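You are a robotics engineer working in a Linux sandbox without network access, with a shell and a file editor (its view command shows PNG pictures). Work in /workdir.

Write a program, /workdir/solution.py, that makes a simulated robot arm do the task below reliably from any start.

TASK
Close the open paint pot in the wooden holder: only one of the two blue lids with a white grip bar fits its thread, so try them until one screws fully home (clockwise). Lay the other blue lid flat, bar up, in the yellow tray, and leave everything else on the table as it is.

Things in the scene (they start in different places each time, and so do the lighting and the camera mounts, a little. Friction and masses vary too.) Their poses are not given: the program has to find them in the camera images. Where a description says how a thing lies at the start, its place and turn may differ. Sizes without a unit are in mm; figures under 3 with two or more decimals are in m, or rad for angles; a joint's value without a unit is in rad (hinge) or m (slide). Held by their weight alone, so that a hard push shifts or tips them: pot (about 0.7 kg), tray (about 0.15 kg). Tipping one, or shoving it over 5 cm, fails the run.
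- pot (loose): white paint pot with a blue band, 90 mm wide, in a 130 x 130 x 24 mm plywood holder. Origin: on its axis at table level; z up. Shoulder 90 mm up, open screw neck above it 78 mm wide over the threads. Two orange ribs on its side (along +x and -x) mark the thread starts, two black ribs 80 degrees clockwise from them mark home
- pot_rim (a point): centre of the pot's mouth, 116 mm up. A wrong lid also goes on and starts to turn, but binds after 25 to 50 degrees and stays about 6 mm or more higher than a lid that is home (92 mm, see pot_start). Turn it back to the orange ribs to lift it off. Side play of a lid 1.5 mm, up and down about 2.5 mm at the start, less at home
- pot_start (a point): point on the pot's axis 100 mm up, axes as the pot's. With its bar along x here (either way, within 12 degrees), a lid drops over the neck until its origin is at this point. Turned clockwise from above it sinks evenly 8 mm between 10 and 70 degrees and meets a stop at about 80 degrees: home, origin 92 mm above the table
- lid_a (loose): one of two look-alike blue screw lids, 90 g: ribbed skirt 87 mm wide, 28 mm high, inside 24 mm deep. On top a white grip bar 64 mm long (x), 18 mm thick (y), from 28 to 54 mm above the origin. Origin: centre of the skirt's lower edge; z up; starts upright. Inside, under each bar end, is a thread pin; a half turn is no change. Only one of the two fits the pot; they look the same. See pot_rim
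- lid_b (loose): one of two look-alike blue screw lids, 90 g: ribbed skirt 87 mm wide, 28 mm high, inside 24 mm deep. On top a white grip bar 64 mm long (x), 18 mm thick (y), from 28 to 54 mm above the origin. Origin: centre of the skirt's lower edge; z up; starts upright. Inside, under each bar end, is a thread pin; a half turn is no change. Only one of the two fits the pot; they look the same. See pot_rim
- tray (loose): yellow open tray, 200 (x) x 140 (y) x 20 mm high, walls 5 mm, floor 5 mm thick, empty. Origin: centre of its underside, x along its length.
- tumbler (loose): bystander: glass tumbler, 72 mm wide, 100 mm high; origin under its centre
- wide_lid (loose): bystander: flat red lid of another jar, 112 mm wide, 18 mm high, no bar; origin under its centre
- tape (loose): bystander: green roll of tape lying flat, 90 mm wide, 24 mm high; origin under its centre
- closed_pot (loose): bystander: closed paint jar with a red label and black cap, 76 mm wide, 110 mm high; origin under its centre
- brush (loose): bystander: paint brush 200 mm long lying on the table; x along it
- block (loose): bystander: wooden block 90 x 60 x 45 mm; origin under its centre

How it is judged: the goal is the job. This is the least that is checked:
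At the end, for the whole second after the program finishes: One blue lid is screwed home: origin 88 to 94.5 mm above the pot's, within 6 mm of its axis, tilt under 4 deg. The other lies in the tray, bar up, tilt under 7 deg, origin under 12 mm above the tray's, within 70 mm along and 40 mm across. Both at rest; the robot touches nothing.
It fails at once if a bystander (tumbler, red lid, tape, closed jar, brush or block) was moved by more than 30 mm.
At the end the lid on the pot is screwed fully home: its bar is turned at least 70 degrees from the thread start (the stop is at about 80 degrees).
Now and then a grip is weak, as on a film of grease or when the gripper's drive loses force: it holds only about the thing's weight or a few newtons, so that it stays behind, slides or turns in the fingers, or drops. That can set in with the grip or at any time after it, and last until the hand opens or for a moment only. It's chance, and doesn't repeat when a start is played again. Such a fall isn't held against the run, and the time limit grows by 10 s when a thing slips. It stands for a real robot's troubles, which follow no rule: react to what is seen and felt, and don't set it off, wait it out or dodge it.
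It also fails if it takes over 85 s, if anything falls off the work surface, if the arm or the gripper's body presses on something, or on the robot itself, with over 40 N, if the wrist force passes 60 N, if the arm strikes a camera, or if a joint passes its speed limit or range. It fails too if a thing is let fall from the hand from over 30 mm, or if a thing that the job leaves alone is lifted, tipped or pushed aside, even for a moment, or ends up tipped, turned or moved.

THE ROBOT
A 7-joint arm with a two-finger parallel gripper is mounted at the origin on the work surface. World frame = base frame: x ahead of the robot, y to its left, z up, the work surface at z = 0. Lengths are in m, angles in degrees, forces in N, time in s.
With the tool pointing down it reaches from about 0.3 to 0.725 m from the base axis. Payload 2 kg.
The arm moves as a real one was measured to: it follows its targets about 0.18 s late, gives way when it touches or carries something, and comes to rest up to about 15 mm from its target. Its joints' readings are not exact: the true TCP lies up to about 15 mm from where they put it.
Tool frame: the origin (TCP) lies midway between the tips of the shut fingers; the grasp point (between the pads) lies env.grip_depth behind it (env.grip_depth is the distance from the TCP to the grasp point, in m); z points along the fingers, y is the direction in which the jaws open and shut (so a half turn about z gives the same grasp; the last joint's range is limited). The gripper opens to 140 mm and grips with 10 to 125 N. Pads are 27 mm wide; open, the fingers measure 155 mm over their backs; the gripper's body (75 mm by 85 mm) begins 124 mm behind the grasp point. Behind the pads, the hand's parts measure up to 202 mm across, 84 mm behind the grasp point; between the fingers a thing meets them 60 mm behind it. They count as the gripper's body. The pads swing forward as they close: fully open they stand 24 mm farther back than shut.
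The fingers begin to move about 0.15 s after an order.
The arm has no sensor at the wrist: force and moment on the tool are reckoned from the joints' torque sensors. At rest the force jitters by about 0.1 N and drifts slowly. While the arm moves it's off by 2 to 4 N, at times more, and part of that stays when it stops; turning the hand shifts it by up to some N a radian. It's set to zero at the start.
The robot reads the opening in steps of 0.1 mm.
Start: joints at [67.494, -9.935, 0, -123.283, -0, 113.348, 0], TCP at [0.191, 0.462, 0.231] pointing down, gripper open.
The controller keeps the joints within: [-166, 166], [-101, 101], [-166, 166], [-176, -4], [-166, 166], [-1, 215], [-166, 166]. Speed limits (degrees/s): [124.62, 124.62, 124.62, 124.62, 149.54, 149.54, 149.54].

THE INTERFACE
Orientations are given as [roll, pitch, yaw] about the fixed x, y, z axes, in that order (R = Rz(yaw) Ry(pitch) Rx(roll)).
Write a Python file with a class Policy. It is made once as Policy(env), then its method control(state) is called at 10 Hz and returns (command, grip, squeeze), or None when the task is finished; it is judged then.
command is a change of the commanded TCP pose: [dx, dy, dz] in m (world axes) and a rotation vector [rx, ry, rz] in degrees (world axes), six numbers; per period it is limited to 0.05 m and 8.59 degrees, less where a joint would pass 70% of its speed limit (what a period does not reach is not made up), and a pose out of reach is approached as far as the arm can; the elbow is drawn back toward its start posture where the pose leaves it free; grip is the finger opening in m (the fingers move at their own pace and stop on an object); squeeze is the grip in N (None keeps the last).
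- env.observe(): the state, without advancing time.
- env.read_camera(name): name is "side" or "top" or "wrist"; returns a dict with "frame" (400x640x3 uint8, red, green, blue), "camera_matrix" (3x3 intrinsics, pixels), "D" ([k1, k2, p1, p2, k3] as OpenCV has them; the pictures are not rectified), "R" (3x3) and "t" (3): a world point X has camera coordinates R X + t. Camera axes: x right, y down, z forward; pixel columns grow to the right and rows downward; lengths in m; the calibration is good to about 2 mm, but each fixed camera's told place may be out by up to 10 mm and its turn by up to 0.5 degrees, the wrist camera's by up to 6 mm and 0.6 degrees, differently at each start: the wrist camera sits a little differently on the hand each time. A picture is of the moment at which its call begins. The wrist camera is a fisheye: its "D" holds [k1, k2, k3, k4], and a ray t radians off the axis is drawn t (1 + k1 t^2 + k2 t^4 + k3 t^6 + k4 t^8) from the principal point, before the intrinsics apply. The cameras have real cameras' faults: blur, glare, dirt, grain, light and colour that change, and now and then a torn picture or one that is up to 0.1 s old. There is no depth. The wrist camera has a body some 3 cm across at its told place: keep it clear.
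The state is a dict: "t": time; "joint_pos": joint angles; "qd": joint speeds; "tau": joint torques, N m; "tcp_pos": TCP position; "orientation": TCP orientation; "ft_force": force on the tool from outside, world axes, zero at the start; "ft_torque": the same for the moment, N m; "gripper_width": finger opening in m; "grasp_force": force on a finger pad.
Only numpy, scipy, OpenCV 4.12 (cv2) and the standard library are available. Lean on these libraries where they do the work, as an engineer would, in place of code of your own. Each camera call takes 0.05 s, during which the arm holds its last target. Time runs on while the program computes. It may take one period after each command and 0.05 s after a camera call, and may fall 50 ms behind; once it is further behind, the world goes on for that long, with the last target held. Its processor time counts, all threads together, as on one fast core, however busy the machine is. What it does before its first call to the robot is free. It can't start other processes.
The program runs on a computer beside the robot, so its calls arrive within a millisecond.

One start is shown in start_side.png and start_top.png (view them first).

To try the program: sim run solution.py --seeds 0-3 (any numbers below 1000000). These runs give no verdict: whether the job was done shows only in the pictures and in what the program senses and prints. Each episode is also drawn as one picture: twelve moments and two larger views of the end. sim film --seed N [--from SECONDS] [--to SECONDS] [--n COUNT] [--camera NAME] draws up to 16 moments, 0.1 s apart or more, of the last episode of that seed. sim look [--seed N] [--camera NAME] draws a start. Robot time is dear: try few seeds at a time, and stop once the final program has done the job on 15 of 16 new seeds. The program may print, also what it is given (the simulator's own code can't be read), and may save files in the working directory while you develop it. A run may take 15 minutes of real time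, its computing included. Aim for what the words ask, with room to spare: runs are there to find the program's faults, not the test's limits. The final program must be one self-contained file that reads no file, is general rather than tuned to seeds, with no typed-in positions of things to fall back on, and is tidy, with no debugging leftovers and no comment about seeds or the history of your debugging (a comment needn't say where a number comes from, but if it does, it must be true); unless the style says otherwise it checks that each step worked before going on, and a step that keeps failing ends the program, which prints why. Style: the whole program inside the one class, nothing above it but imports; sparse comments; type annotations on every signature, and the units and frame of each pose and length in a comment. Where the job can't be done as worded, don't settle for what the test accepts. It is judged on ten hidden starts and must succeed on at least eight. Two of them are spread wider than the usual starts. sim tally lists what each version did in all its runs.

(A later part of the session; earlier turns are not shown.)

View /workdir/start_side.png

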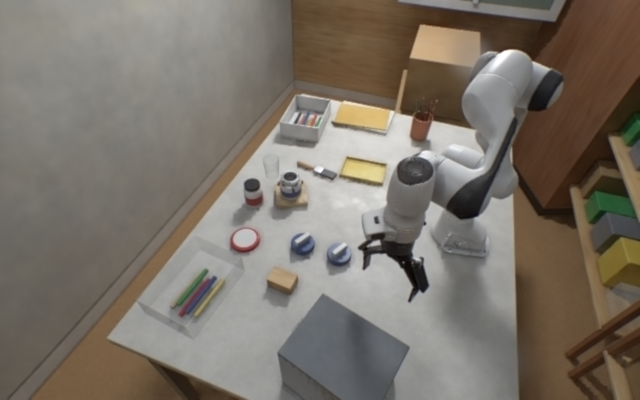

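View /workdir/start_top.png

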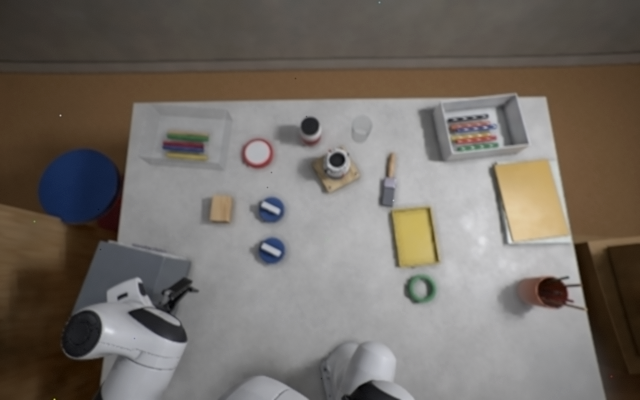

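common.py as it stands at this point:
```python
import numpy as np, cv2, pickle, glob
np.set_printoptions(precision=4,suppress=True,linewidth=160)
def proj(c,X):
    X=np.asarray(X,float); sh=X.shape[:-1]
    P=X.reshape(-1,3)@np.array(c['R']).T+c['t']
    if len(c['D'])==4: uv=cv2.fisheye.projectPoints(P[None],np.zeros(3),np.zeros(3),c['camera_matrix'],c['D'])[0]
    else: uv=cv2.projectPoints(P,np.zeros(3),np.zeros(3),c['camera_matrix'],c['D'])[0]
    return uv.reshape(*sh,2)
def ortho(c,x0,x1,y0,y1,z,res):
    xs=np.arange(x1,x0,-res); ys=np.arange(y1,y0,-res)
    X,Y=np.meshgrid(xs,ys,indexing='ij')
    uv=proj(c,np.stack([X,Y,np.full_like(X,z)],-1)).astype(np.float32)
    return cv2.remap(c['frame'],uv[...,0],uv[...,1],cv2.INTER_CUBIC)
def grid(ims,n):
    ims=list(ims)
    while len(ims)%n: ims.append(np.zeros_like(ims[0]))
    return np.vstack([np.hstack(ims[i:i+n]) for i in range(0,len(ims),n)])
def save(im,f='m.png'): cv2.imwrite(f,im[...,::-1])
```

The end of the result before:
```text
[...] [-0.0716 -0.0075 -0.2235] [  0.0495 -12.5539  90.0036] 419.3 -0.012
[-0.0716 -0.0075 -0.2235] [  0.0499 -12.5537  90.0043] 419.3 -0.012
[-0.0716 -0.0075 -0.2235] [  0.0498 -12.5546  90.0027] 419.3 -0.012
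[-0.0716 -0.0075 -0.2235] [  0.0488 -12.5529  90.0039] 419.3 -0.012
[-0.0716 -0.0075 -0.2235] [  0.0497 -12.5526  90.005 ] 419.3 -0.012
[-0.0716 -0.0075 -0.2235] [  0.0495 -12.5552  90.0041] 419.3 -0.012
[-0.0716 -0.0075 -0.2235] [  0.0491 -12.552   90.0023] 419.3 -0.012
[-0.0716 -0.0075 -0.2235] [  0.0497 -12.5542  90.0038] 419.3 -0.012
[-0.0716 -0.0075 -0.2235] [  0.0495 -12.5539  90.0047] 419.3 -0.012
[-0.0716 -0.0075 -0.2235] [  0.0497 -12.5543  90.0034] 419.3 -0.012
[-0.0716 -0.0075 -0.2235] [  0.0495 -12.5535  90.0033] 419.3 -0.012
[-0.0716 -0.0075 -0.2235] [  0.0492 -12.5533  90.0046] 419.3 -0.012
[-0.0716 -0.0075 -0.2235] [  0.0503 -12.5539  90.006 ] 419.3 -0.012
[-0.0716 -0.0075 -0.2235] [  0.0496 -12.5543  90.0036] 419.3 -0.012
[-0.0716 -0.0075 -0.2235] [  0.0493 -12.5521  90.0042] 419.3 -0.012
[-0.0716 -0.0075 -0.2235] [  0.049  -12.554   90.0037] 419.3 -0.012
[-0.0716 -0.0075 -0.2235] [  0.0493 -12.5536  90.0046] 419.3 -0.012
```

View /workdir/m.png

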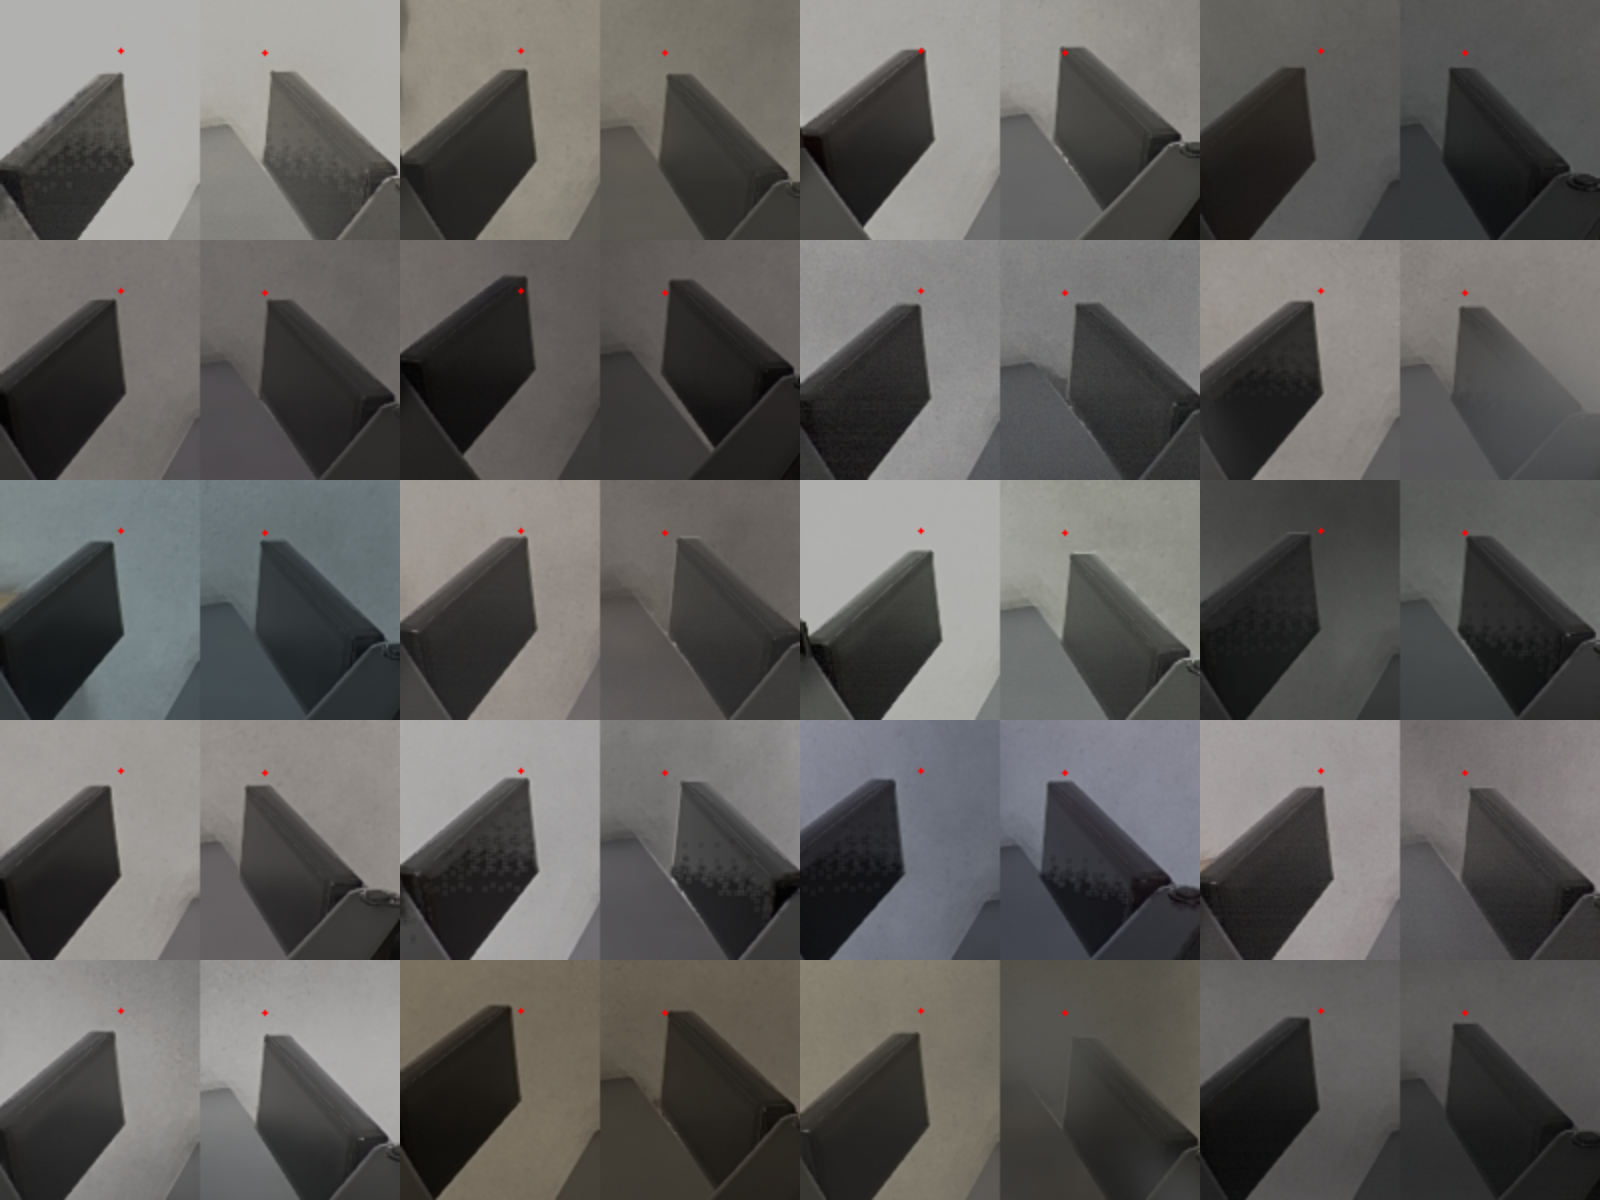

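```bash
cd /workdir; cat > ef.py <<'E'
from common import *
from scipy.spatial.transform import Rotation as Ro
from scipy.optimize import least_squares
from scipy.ndimage import map_coordinates, gaussian_filter1d
def box(x0,x1,y0,y1,z0,z1): return np.array([[x,y,z] for x in (x0,x1) for y in (y0,y1) for z in (z0,z1)])
def cyl(r,*zs):
    a=np.linspace(0,2*np.pi,48,endpoint=False); return np.vstack([np.c_[r*np.cos(a),r*np.sin(a),np.full(48,z)] for z in zs])
def chans(fr):
    im=fr.astype(np.float32); w=np.median(im[:200:4,::4].reshape(-1,3),0); im=im/w
    r,g,b=im[...,0],im[...,1],im[...,2]
    return dict(warm=r-b,blue=b-r,orange=r-g,dark=-im.mean(2),lum=im.mean(2))
def outline(c,V,step=3):
    uv=proj(c,V); h=cv2.convexHull(uv.astype(np.float32),returnPoints=False).ravel()
    I,J,F,N=[],[],[],[]
    for i,j in zip(h,np.roll(h,-1)):
        d=uv[j]-uv[i]; L=np.hypot(*d); n=max(1,int(L/step))
        if L<1e-6: continue
        for f in (np.arange(n)+.5)/n: I.append(i);J.append(j);F.append(f);N.append([d[1]/L,-d[0]/L])
    return np.array(I),np.array(J),np.array(F)[:,None],np.array(N)
def search(img,uv,N,w):
    s=np.arange(-w-2,w+2.01,.5); P=uv[:,None]+s[None,:,None]*N[:,None]; T=N[:,::-1]*[1,-1]
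    pr=sum(map_coordinates(img,(P+k*T[:,None])[...,::-1].transpose(2,0,1),order=1,mode='nearest') for k in (-1,0,1))/3
    g=-gaussian_filter1d(pr,1.6,axis=1,order=1)[:,4:-4]*2; s=s[4:-4]
    k=g[:,1:-1].argmax(1)+1; i=np.arange(len(k)); a,b,c=g[i,k-1],g[i,k],g[i,k+1]
    off=s[k]+.5*np.clip(.5*(a-c)/np.minimum(a-2*b+c,-1e-9),-1,1)
    return off,np.where((b>=a)&(b>=c),b,0)
def fit(views,model,x0,sig,ws=(10,5,3,2),draw=None):
    # model(x,k)-> list of (V, chan, thr); views: (cam, chans, mask)
    x=np.array(x0,float)
    for w in ws:
        obs=[]
        for k,(c,ch,mask) in enumerate(views):
            for pi,(V,cn,thr) in enumerate(model(x,k)):
                I,J,F,N=outline(c,V); uv=proj(c,V[I]*(1-F)+V[J]*F)
                off,g=search(ch[cn],uv,N,w); q=np.clip(uv.round().astype(int),0,[639,399])
                ok=(g>thr)&(mask[q[:,1],q[:,0]]==0)
                if ok.any(): obs.append((k,pi,I[ok],J[ok],F[ok],N[ok],(uv+off[:,None]*N)[ok]))
        def res(x,split=False):
            M=[model(x,k) for k in range(len(views))]
            r=[((proj(views[k][0],M[k][pi][0][I]*(1-F)+M[k][pi][0][J]*F)-E)*N).sum(1) for k,pi,I,J,F,N,E in obs]
            return r if split else np.concatenate(r+[(x-x0)/sig])
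        x=least_squares(res,x,loss='cauchy',f_scale=max(.5,w/4),x_scale=sig,max_nfev=15).x
    rr=res(x,True); ims=[]
    for k,(c,ch,m) in enumerate(views):
        im=cv2.resize(c['frame'],None,fx=4,fy=4,interpolation=cv2.INTER_CUBIC)
        for V,_,_ in model(x,k): cv2.polylines(im,[cv2.convexHull((proj(c,V)*4+1.5).round().astype(np.int32))],True,(0,255,0),1)
        for o,r in zip(obs,rr):
            if o[0]==k:
                for e,ri in zip(o[6],r): cv2.circle(im,tuple((e*4+1.5).round().astype(int)),2,(255,0,255) if abs(ri)<1 else (255,0,0),-1)
        ims.append(im)
    return x,rr,ims
def toolcam(c,st):
    R=Ro.from_euler('xyz',st['orientation'],degrees=True).as_matrix(); d=dict(c); d['R']=c['R']@R; d['t']=c['R']@st['tcp_pos']+c['t']; return d
E
cat > v4.py <<'E'
from ef import *
ims=[];X=[]
for f in sorted(glob.glob('d/s0_*')):
    d=pickle.load(open(f,'rb')); c=toolcam(d['wrist'][0],d['st']); ch=chans(c['frame']); ch['dark']=-np.log(ch['lum']+.05)
    mask=np.zeros((400,640),np.uint8); mask[285:]=1
    def model(x,k):
        R=Ro.from_rotvec([0,0,x[3]]).as_matrix()
        return [(box(-x[4],x[4],s*.07,s*(.07+x[5]),-.08,-.024)@R.T+x[:3],'dark',.015) for s in (-1,1)]
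    x,rr,im=fit([(c,ch,mask)],model,[0,0,0,0,.0135,.0075],np.array([.01,.01,.01,.02,.01,.01]),ws=(14,8,4,2))
    print(x*1000,[(abs(r)<1).sum() for r in rr]); X.append(x)
    ims.append(cv2.resize(np.hstack([im[0][800:1280,440:840],im[0][800:1280,1640:2040]]),None,fx=.5,fy=.5,interpolation=cv2.INTER_AREA))
print(np.mean(X,0)*1000,np.median(X,0)*1000,np.std(X,0)*1000)
save(grid(ims,4))
E
python3 v4.py
```

View /workdir/m.png

```text
[  4.0444  -0.9882  -3.5249 -10.8667  12.6155   6.5688] [np.int64(41), np.int64(38)]
[ 4.8457 -0.9522 -0.2392  7.7921 12.9059  6.4679] [np.int64(38), np.int64(40)]
[-0.6134  0.3088  3.024  -7.9494 12.7278  6.554 ] [np.int64(44), np.int64(45)]
[ 3.1294  4.4412 -2.3655 -3.8942 12.8402  6.6511] [np.int64(41), np.int64(43)]
[ 0.4622  0.4122 -4.0821 -3.3207 12.8165  6.5609] [np.int64(42), np.int64(43)]
[-3.8731 -1.2165  0.9175  5.2669 12.8868  6.483 ] [np.int64(45), np.int64(49)]
[ 1.088  -1.4401 -5.8798 -3.9305 12.9161  6.5131] [np.int64(41), np.int64(44)]
[ 2.1133  1.9002 -2.4713  7.2212 12.8807  6.5479] [np.int64(40), np.int64(43)]
[ 1.1026  1.6052 -2.9148 -4.4809 12.766   6.626 ] [np.int64(41), np.int64(43)]
[ 1.3589 -2.4328 -3.0706 11.0215 12.4319  7.6683] [np.int64(34), np.int64(40)]
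[ 5.257  -2.1227  0.7315  5.0184 12.8169  6.2657] [np.int64(38), np.int64(40)]
[-0.9187  1.2755 -5.6786 -5.5235 12.5898  6.811 ] [np.int64(45), np.int64(39)]
[ 3.704   4.3393  1.5704 -5.5861 12.7948  6.4075] [np.int64(41), np.int64(40)]
[ 0.4641 -3.1984 -4.3162  7.2196 12.9063  6.022 ] [np.int64(39), np.int64(42)]
[ 0.5433  3.7391  2.4733 26.4253 12.7104  6.8261] [np.int64(39), np.int64(25)]
[ 2.9524 -0.8789 -2.4694 -0.6169 12.7614  6.5104] [np.int64(40), np.int64(41)]
[ 4.0506  1.0453 -4.3383  4.6285 12.9535  6.5336] [np.int64(39), np.int64(40)]
[-2.8732  0.8655 -5.3416  8.0855 12.8838  6.3694] [np.int64(44), np.int64(46)]
[ 4.1623 -0.6914 -5.5214 10.2527 13.0865  5.9802] [np.int64(33), np.int64(39)]
[ 2.3941  3.3749 -1.2838  9.9971 12.0479  8.3663] [np.int64(37), np.int64(41)]
[ 1.6697  0.4693 -2.239   2.838  12.7669  6.6367] [ 1.7361  0.3605 -2.693   4.8235 12.8167  6.5408] [2.422  2.1998 2.7262 8.5835 0.2166 0.5154]
```

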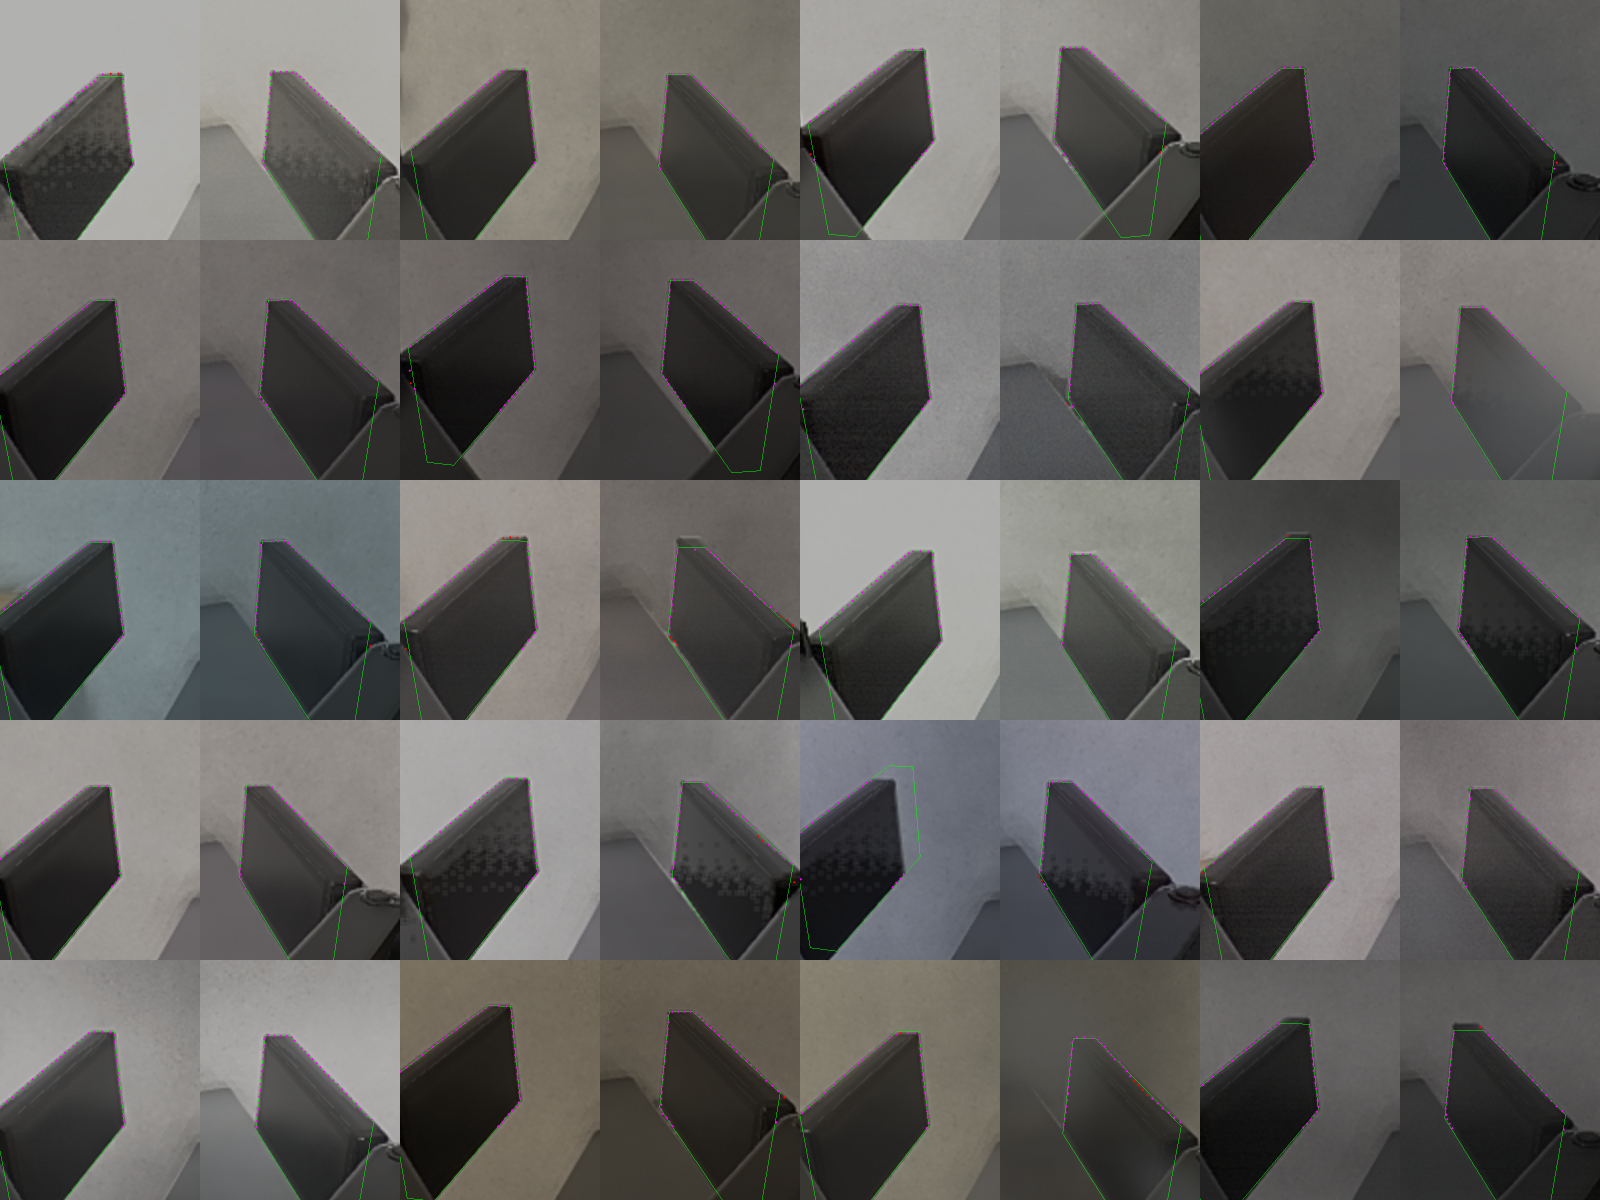

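```bash
cd /workdir; cat > v5.py <<'E'
from ef import *
log,pics=pickle.load(open('d/p1.pkl','rb'))
P={p[0]:p for p in pics}
def Rs(st): return Ro.from_euler('xyz',st['orientation'],degrees=True).as_matrix()
off=np.array([.00046,.0004,-.002]); rz=-.0033
def cam(n,off=off):
    _,st,c=P[n]; t=toolcam(c,st); Rz=Ro.from_rotvec([0,0,rz]).as_matrix()
    t['t']=t['t']+t['R']@off; t['R']=t['R']@Rz
    t['R']=t['R']@Rs(st).T; t['t']=t['t']-t['R']@st['tcp_pos']; return t
def fmask(n):
    _,st,c=P[n]; t=toolcam(c,st); m=np.zeros((400,640),np.uint8); w=st['gripper_width']/2
    for s in(-1,1): cv2.fillConvexPoly(m,cv2.convexHull(proj(t,box(-.016,.016,s*(w-.002),s*(w+.012),-.08,0.002)).astype(np.int32)),1)
    m[238:]=1; return m
names=['pot.2','potoff','pot.17','pot80','pot0']
views=[(cam(n),chans(P[n][2]['frame']),fmask(n)) for n in names]
for c,ch,m in views: ch['cool']=-ch['warm']
c=views[1][0]
def ray(c,uv,z):
    d=cv2.fisheye.undistortPoints(np.array([[uv]],float),c['camera_matrix'],c['D'])[0,0]; d=c['R'].T@[*d,1]; o=-c['R'].T@c['t']; return o+d*(z-o[2])/d[2]
p=ray(c,(299,139),.1); o=ray(c,(248,97),.09); yaw=np.arctan2(*(o-p)[1::-1]); print(p,yaw)
def model(x,k):
    d=x[14+3*k:17+3*k]
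    R=Ro.from_rotvec([x[4],x[5],0]).as_matrix()@Ro.from_rotvec([0,0,x[3]]).as_matrix(); T=lambda V:V@R.T+x[:3]+d
    rib=box(.043,x[8],-x[9],x[9],.04,x[10]); Rb=Ro.from_rotvec([0,0,np.radians(-80)]).as_matrix()
    return [(T(box(-x[13],x[13],-x[13],x[13],0,.024)),'warm',.03),(T(cyl(x[6],.024,x[7])),'cool',.03),(T(cyl(x[11],x[12])),'dark',.08)]+[(T(rib*[s,1,1]),'orange',.05) for s in(-1,1)]
x0=[p[0],p[1],0,yaw,0,0,.045,.088,.053,.003,.088,.029,.11,.065]+[0]*15
sig=np.array([.02,.02,.02,.1,.02,.02,.002,.01,.005,.002,.01,.005,.02,.0005]+[.0003]*15)
x,rr,ims=fit(views,model,x0,sig,ws=(8,4,2,2))
print(x[:14]*1000,x[14:].reshape(-1,3)*1000,[(abs(r)<1).sum() for r in rr])
save(grid([im[100:1100,760:1660] for im in ims[:4]],2))
E
python3 v5.py
```

View /workdir/m.png

```text
[ 0.5279 -0.0769  0.1   ] -2.271090337152216
[  530.3232   -80.3126    -0.7931 -2297.4583   -22.5382   -21.2677    44.6226    87.9487    52.4453     3.0389    92.5367    28.9378   116.722     64.2198] [[-0.0187 -0.8972  0.0213]
 [ 0.0257 -0.0196 -1.2617]
 [-0.5455  0.1736  0.021 ]
 [ 0.2248 -0.3165 -0.0521]
 [-0.5708  0.0278  0.023 ]] [np.int64(113), np.int64(52), np.int64(23), np.int64(5), np.int64(164), np.int64(87), np.int64(42), np.int64(6), np.int64(117), np.int64(49), np.int64(25), np.int64(6), np.int64(129), np.int64(56), np.int64(30), np.int64(9), np.int64(122), np.int64(55), np.int64(22), np.int64(6)]
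```

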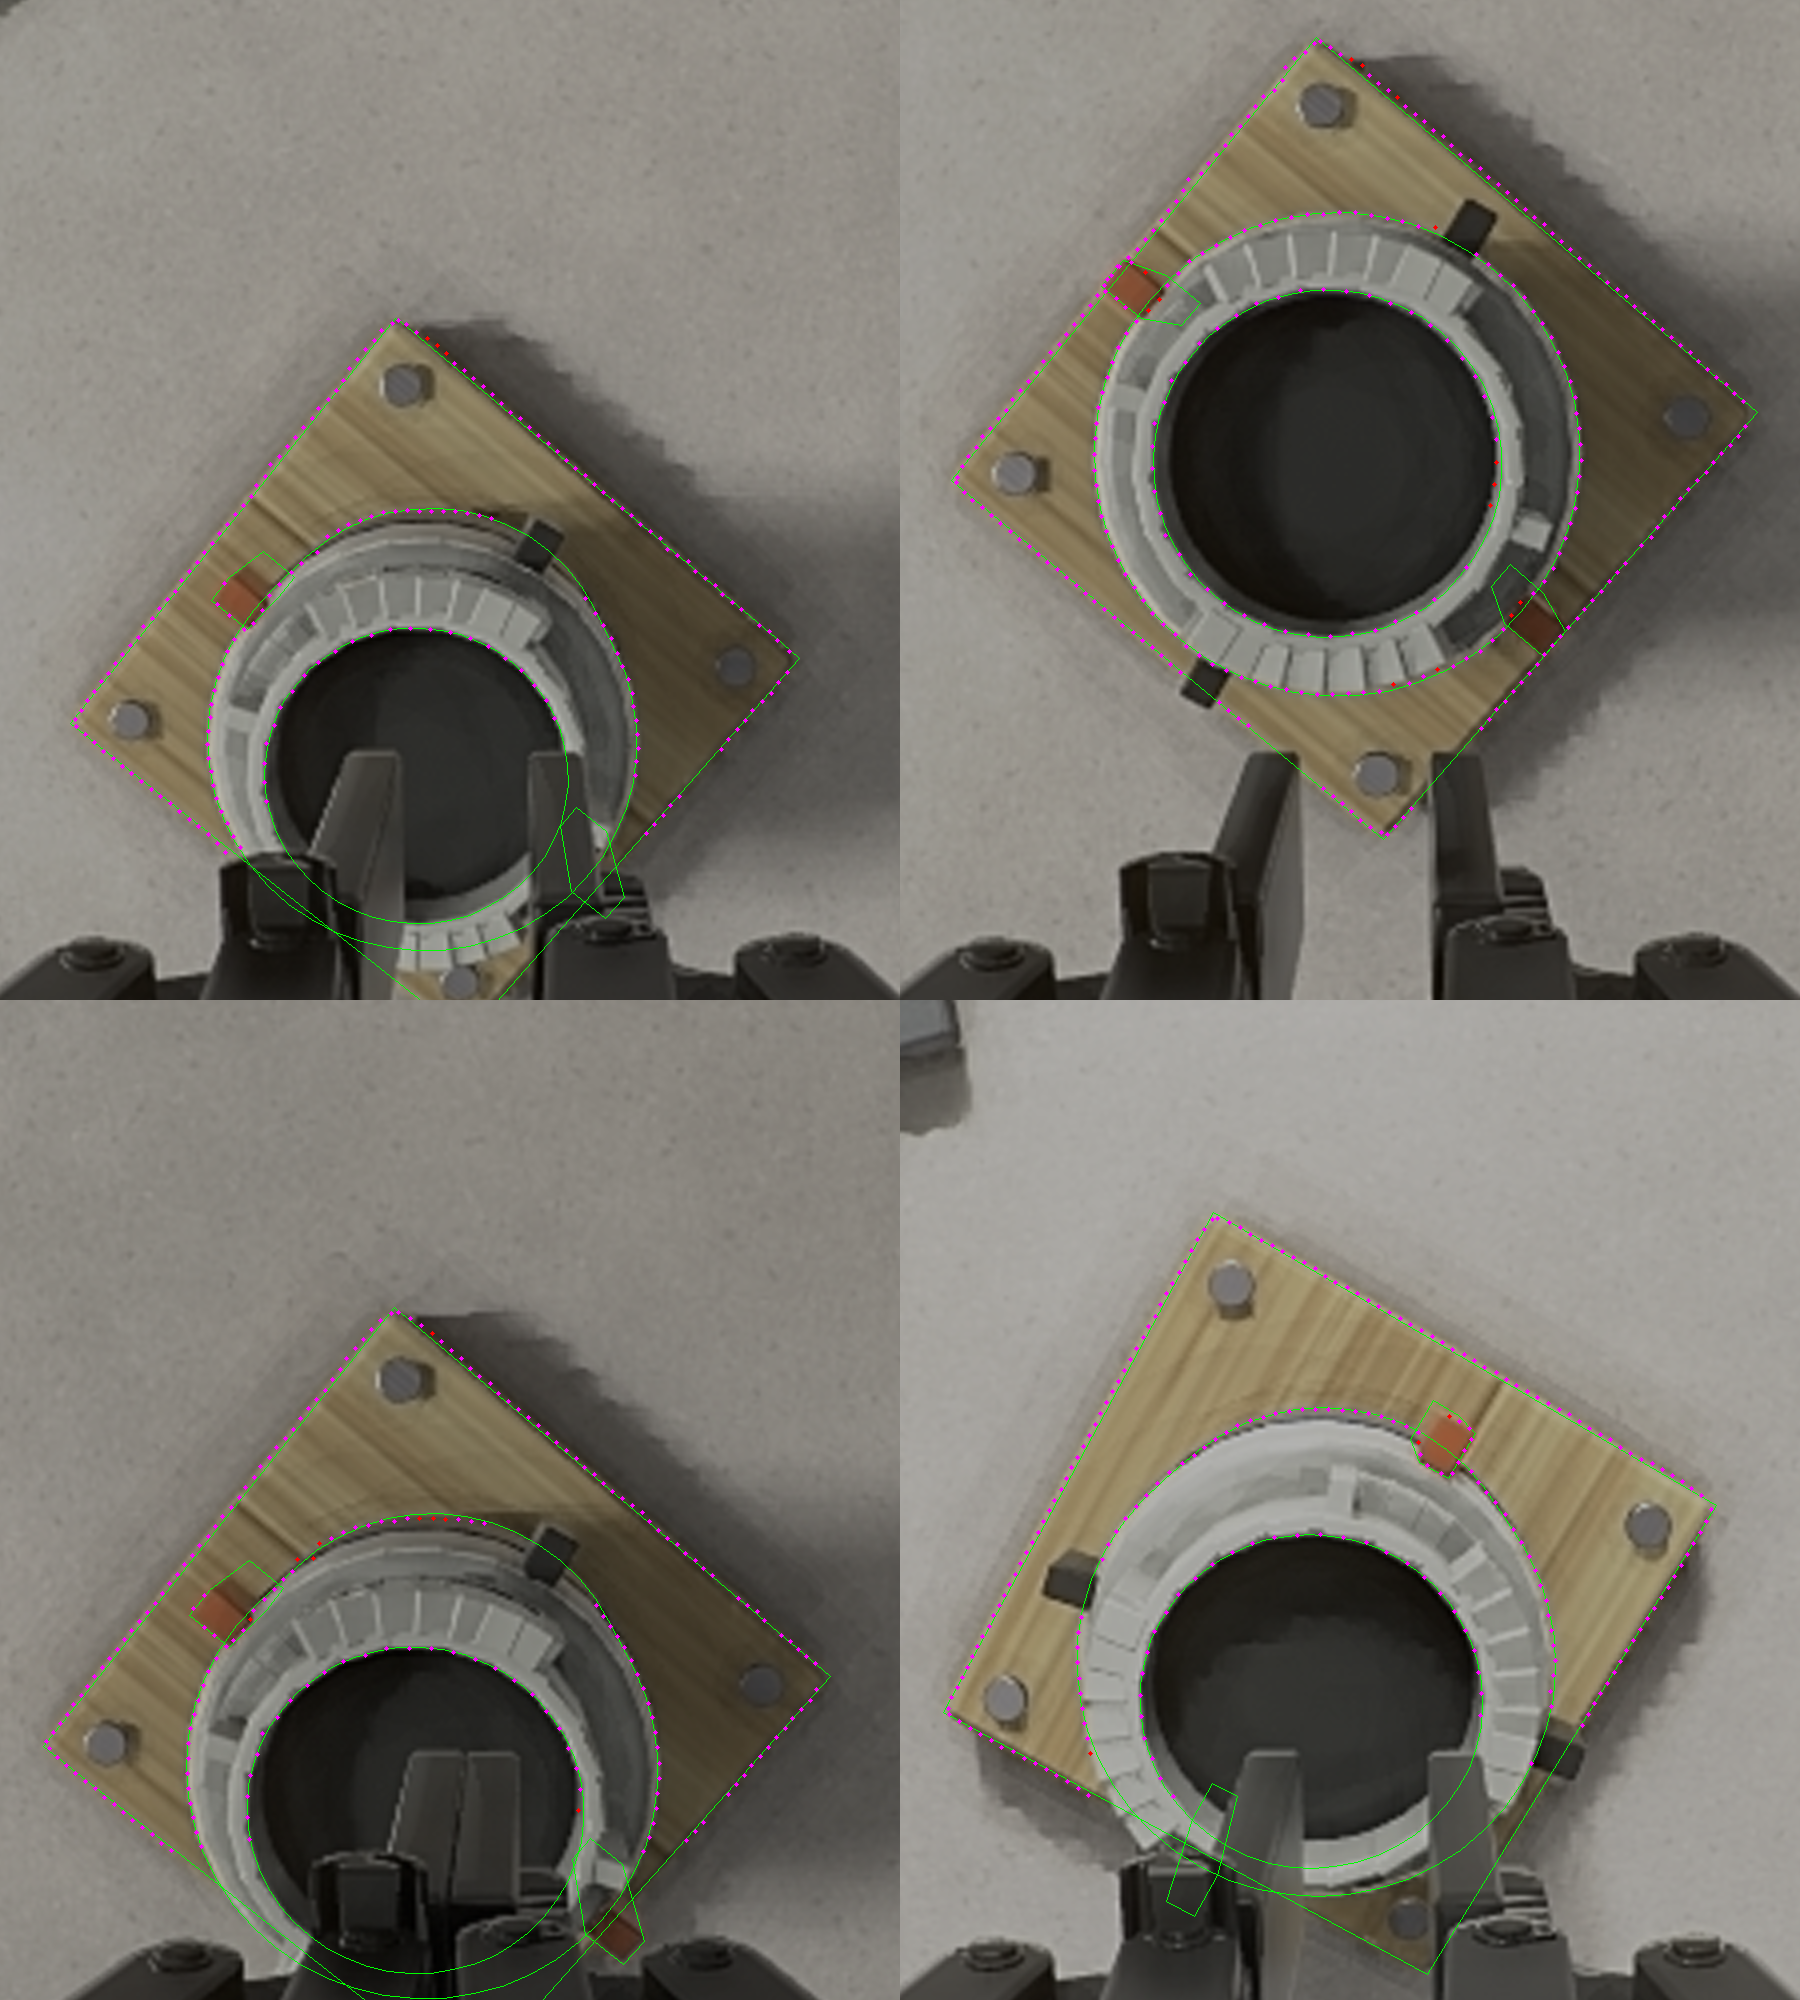

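```bash
cd /workdir; sed -i 's/^off=np.array.*/off=np.array([-.0006,.0003,.003]); rz=-.0079/; s/x\[9\],.04,x\[10\]/x[9],x[29],x[10]/; s/+\[0\]\*15$/+[0]*15+[.07]/; s/+\[.0003\]\*15)/+[.001]*15+[.01])/; s/x\[14:\].reshape(-1,3)\*1000/x[14:29].reshape(-1,3)*1000,x[29]/' v5.py; python3 v5.py | cut -c1-250
cat > v6.py <<'E'
exec(open('v5.py').read().split("names=")[0])
names=['lid.2','lid.09','pot.2','potoff','pot80']
names=['lid.2','lid.09','pot.2','potoff']
views=[(cam(n),chans(P[n][2]['frame']),fmask(n)) for n in names]
for c,ch,m in views: ch['cool']=-ch['blue']; m[:200]=0
def ray(c,uv,z):
    d=cv2.fisheye.undistortPoints(np.array([[uv]],float),c['camera_matrix'],c['D'])[0,0]; d=c['R'].T@[*d,1]; o=-c['R'].T@c['t']; return o+d*(z-o[2])/d[2]
p=ray(views[0][0],(157,119),.028); a=ray(views[0][0],(152,88),.054)-ray(views[0][0],(141,151),.054); yaw=np.arctan2(a[1],a[0])
def model(x,k):
    d=x[11+3*k:14+3*k]
    R=Ro.from_rotvec([x[4],x[5],0]).as_matrix()@Ro.from_rotvec([0,0,x[3]]).as_matrix(); T=lambda V:V@R.T+x[:3]+d
    return [(T(np.vstack([cyl(x[6],x[10]),cyl(x[7],.028)])),'blue',.03),(T(box(-x[8],x[8],-x[9],x[9],.028,.054)),'cool',.03)]
x0=[p[0],p[1],0,yaw,-.022,-.021,.0435,.043,.032,.009,0]+[0]*12
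sig=np.array([.02,.02,.003,.1,.005,.005,.002,.002,.001,.001,.003]+[.002]*12)
x,rr,ims=fit(views,model,x0,sig,ws=(8,4,2,2))
print(x[:11]*1000,x[11:].reshape(-1,3)*1000,[int((abs(r)<1).sum()) for r in rr])
o=[]
for im,v in zip(ims,views):
    u=(proj(v[0],x[:3]+[0,0,.03])*4).astype(int); im=cv2.copyMakeBorder(im,300,300,300,300,0); o.append(im[u[1]:u[1]+600,u[0]:u[0]+600])
save(grid(o,2))
E
python3 v6.py
cat > v7.py <<'E'
from ef import *
log,pics=pickle.load(open('d/p1.pkl','rb'))
A=[0,0,0,.0825,-.0825,0,.088];D=[.333,0,.316,0,.384,0,0];AL=np.radians([0,-90,90,90,-90,90,90])
def jac(q,p):
    T=np.eye(4);J=[]
    for a,d,al,t in zip(A,D,AL,q):
        M=np.eye(4);M[:3,:3]=Ro.from_euler('XZ',[al,t]).as_matrix();M[:3,3]=[a,-d*np.sin(al),d*np.cos(al)];T=T@M
        J.append(np.r_[np.cross(T[:3,2],p-T[:3,3]),T[:3,2]])
    return np.array(J).T,T
for i in [29,39,48,83,103,123,143,173,203,233]:
    if i>=len(log): break
    st,p,y=log[i]; q=np.radians(st['joint_pos']); J,T=jac(q,st['tcp_pos'])
    e=np.r_[log[i-1][1]-st['tcp_pos'],(Ro.from_euler('xyz',[180,0,log[i-1][2]],degrees=True)*Ro.from_euler('xyz',st['orientation'],degrees=True).inv()).as_rotvec()]
    print(st['t'].__round__(1),np.degrees(np.linalg.pinv(J)@e).round(2),(st['joint_pos']-log[i-12][0]['joint_pos']).round(1), (T[:3,:3].T@(st['tcp_pos']-T[:3,3])).round(4))
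E
python3 v7.py
```

View /workdir/m.png

```text
[ 0.5293 -0.077   0.1   ] -2.2760210174472224
[  530.7234   -80.1684     6.0072 -2302.0482   -22.7491   -20.9688    44.4026    87.6285    52.4612     3.4058    90.0543    28.8058   116.1933    63.9029] [[ 0.2111 -1.1176  0.2224]
 [ 0.5121  0.1411 -1.2101]
 [-0.2706 -0.0206  0.0986]
 [ 0.0019  0.2406 -0.2181]
 [-0.2929 -0.1356  0.0933]] 0.08880696314794116 [np.int64(113), np.int64(52), np.int64(23), np.int64(6), np.int64(164), np.int64(87), np.int64(42), np.int64(14), np.int64(118), np.int64(49), np.int64(25), np.int64(8), np.int64(130), np.int64(56), np.
[ 451.8341  136.4311    0.5557 2917.2949  -24.5742  -19.7008   43.0136   42.8883   32.9565   10.6262    1.7167] [[  2.5322   3.4753  -0.0052]
 [ -0.1226   5.8287   0.5365]
 [  0.2787  -1.9401  -9.3376]
 [ -1.0916  -0.0739 -11.2361]] [32, 29, 59, 32, 33, 44, 36, 49]
3.2 [-0.08  0.98  0.03  1.68  0.98 -1.37  0.61] [-6.6  5.8  2.2  6.2  0.7 -0.1  5.7] [-0.     -0.      0.3509]
4.2 [-0.2   0.76  0.22 -2.08  1.53  3.39  0.23] [-3.9  6.4  4.  -4.2 -0.   9.4  0.1] [-0.     -0.      0.3509]
5.1 [-0.08 -0.59  0.14 -1.    1.03  0.94  0.49] [-2.8  5.1  2.9 -4.1  0.   9.   0. ] [-0.     -0.      0.3509]
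8.7 [-0.09 -1.13 -0.14 -1.56 -0.34  1.08 -1.49] [-11.5  -1.1  -1.2  -1.4  -0.4   0.6 -13.5] [-0.     -0.      0.3509]
10.7 [-0.41  0.87  0.03  1.25  1.49 -0.4  -2.14] [-3.6  9.   3.8  8.   0.9  0.9 -0.3] [ 0.     -0.      0.3509]
12.8 [-0.1  -1.58 -0.16 -1.95  0.03  1.14 -1.64] [-2.  -7.9  1.6 -9.4 -0.   1.3 -0.3] [ 0.     -0.      0.3509]
14.8 [-0.11 -0.58 -0.18 -0.77  0.22  0.74 -1.69] [-0.8  0.   0.9  0.  -0.   0.1  0. ] [ 0.     -0.      0.3509]
17.8 [-0.08 -0.41 -0.12 -0.57  0.31  0.64 -0.86] [-0.   0.   0.4 -0.   0.  -0.   0. ] [ 0.     -0.      0.3509]
20.8 [-0.18 -1.58 -0.26 -1.85  0.23  0.86 -1.82] [-0.  -0.  -0.1 -0.1 -0.  -0.  -8.8] [ 0.     -0.      0.3509]
```

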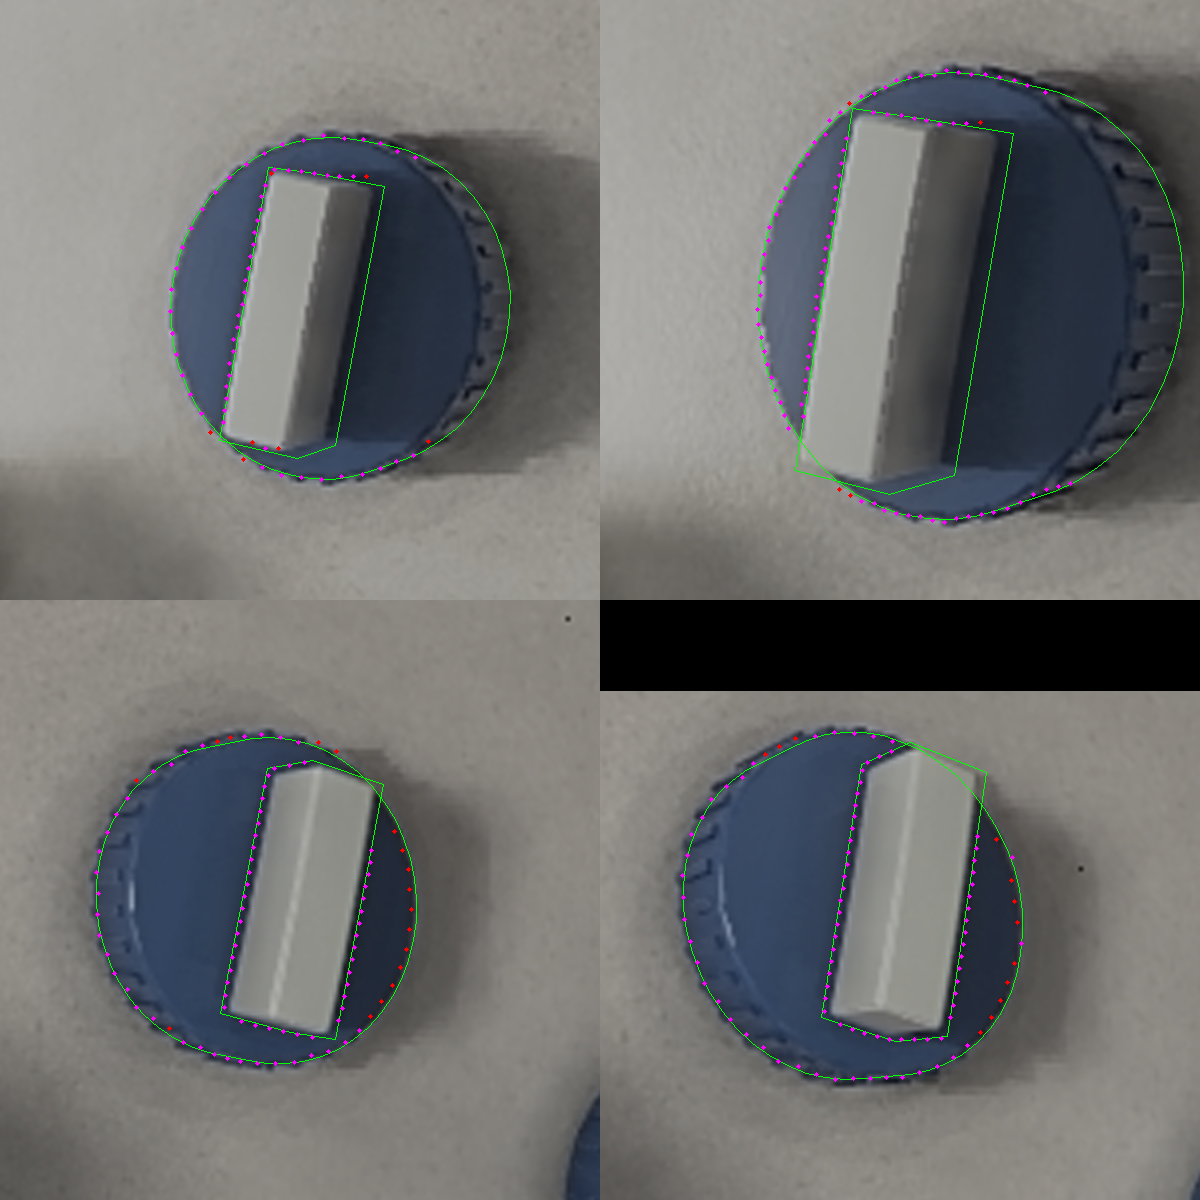

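```bash
cd /workdir; cat > patch.py <<'E'
import ef,os,numpy as np
from ef import *
G=float(os.environ['G']); MODE=os.environ['M']
class Ch:
    def __init__(s,im,w): s.im=im; s.w=np.array(w,float)
    def __neg__(s): return Ch(s.im,-s.w)
def chans(fr):
    im=(fr.astype(np.float32)/255)**G; im=im/np.median(im[:200:4,::4].reshape(-1,3),0)
    return dict(warm=Ch(im,[1,0,-1]),blue=Ch(im,[-1,0,1]),orange=Ch(im,[1,-1,0]),dark=Ch(im,[-.33]*3))
def search(ch,uv,N,w):
    s=np.arange(-w-2,w+2.01,.5); P=(uv[:,None]+s[None,:,None]*N[:,None]).astype(np.float32); T=(N[:,::-1]*[1,-1]).astype(np.float32)
    pr=sum(cv2.remap(ch.im,P+k*T[:,None],None,cv2.INTER_LINEAR) for k in (-1,0,1))/3
    d=-gaussian_filter1d(pr,1.6,axis=1,order=1)[:,4:-4]*2/(pr.mean((1,2))[:,None,None]+.02)/G; s=s[4:-4]
    g=d@ch.w
    if MODE=='rgb' and w<=2: g=np.linalg.norm(d,axis=2)*(g.max(1,keepdims=True)>.02)
    k=g[:,1:-1].argmax(1)+1; i=np.arange(len(k)); a,b,c=g[i,k-1],g[i,k],g[i,k+1]
    off=s[k]+.5*np.clip(.5*(a-c)/np.minimum(a-2*b+c,-1e-9),-1,1)
    return off,np.where((b>=a)&(b>=c),b,0)
ef.search=search
E
sed -i 's/^from ef import \*/from ef import *\nfrom patch import chans/' v5.py
for m in c rgb; do for g in 1 2.2; do echo $m $g; G=$g M=$m python3 v5.py | sed -n 2p | cut -c1-170;  G=$g M=$m python3 v6.py | tr '\n' ' '; echo; done; done
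```

View /workdir/m.png

```text
c 1
[  530.67     -80.1695     6.3732 -2302.0133   -22.8321   -20.9372    44.3573    87.5541    52.3051     3.3113    90.4368    28.7852   116.0727    63.8409] [[ 0.1898 -1.0
[ 452.0833  130.3864    0.861  2918.4334  -22.2468  -19.0617   42.1804   42.0274   32.25      9.9615    3.298 ] [[ 1.9102 12.0485  6.2364]  [-0.5531 15.3375  6.2207]  [-0.1157 -0.7154  0.4303]  [ 0.1118  0.3043 -0.4765]] [42, 48, 82, 38, 37, 50, 35, 52] 
c 2.2
[  530.1155   -80.9086    10.2982 -2302.1531   -29.1694   -22.6496    43.7933    84.9952    52.0939     3.037     92.2219    28.5587   115.0254    62.8978] [[ 0.0493 -0.8
[ 451.8332  137.5509   -0.7376 2950.8628 -176.3547  -36.5165   44.1566   41.8854   32.1251    9.3643    7.1524] [[ 1.7948  0.764   6.6687]  [-0.0863 -0.0268  0.1658]  [ 0.0363 -0.0292 -7.8192]  [-2.046  -1.3989 -0.615 ]] [30, 32, 55, 37, 40, 3, 33, 1] 
rgb 1
[  531.5148   -81.0197     1.0319 -2300.82     -27.4218   -22.2972    44.5857    90.6127    52.5703     3.4421    94.1236    29.1266   118.5109    64.4127] [[ 0.4778 -0.9
[ 452.0252  131.2302    0.1106 2912.9208  -11.7331  -26.116    43.0795   41.7682   31.415     8.2015    1.8634] [[ 2.1957 10.0628  5.3237]  [-0.5726 12.4314  4.3234]  [ 0.0962 -0.6891  0.0963]  [-0.0585  0.2566 -0.619 ]] [31, 58, 58, 70, 37, 51, 38, 49] 
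rgb 2.2
[  531.8958   -81.9024    -0.566  -2306.584    -31.7041   -21.8916    44.6184    88.6311    52.7022     3.4852    93.0053    29.4217   116.9328    64.4568] [[ 0.6017 -1.0
[ 451.9287  139.5467   -0.5793 2916.0964   -9.8568  -26.6062   45.1813   43.5198   32.1121    9.9118   12.9076] [[ 2.7192  0.4164 -0.2546]  [-0.2588  2.6263  0.0341]  [ 0.2224 -1.3028  0.0697]  [-2.8615 -0.2631 -0.0889]] [40, 37, 68, 53, 21, 13, 22, 10]
```

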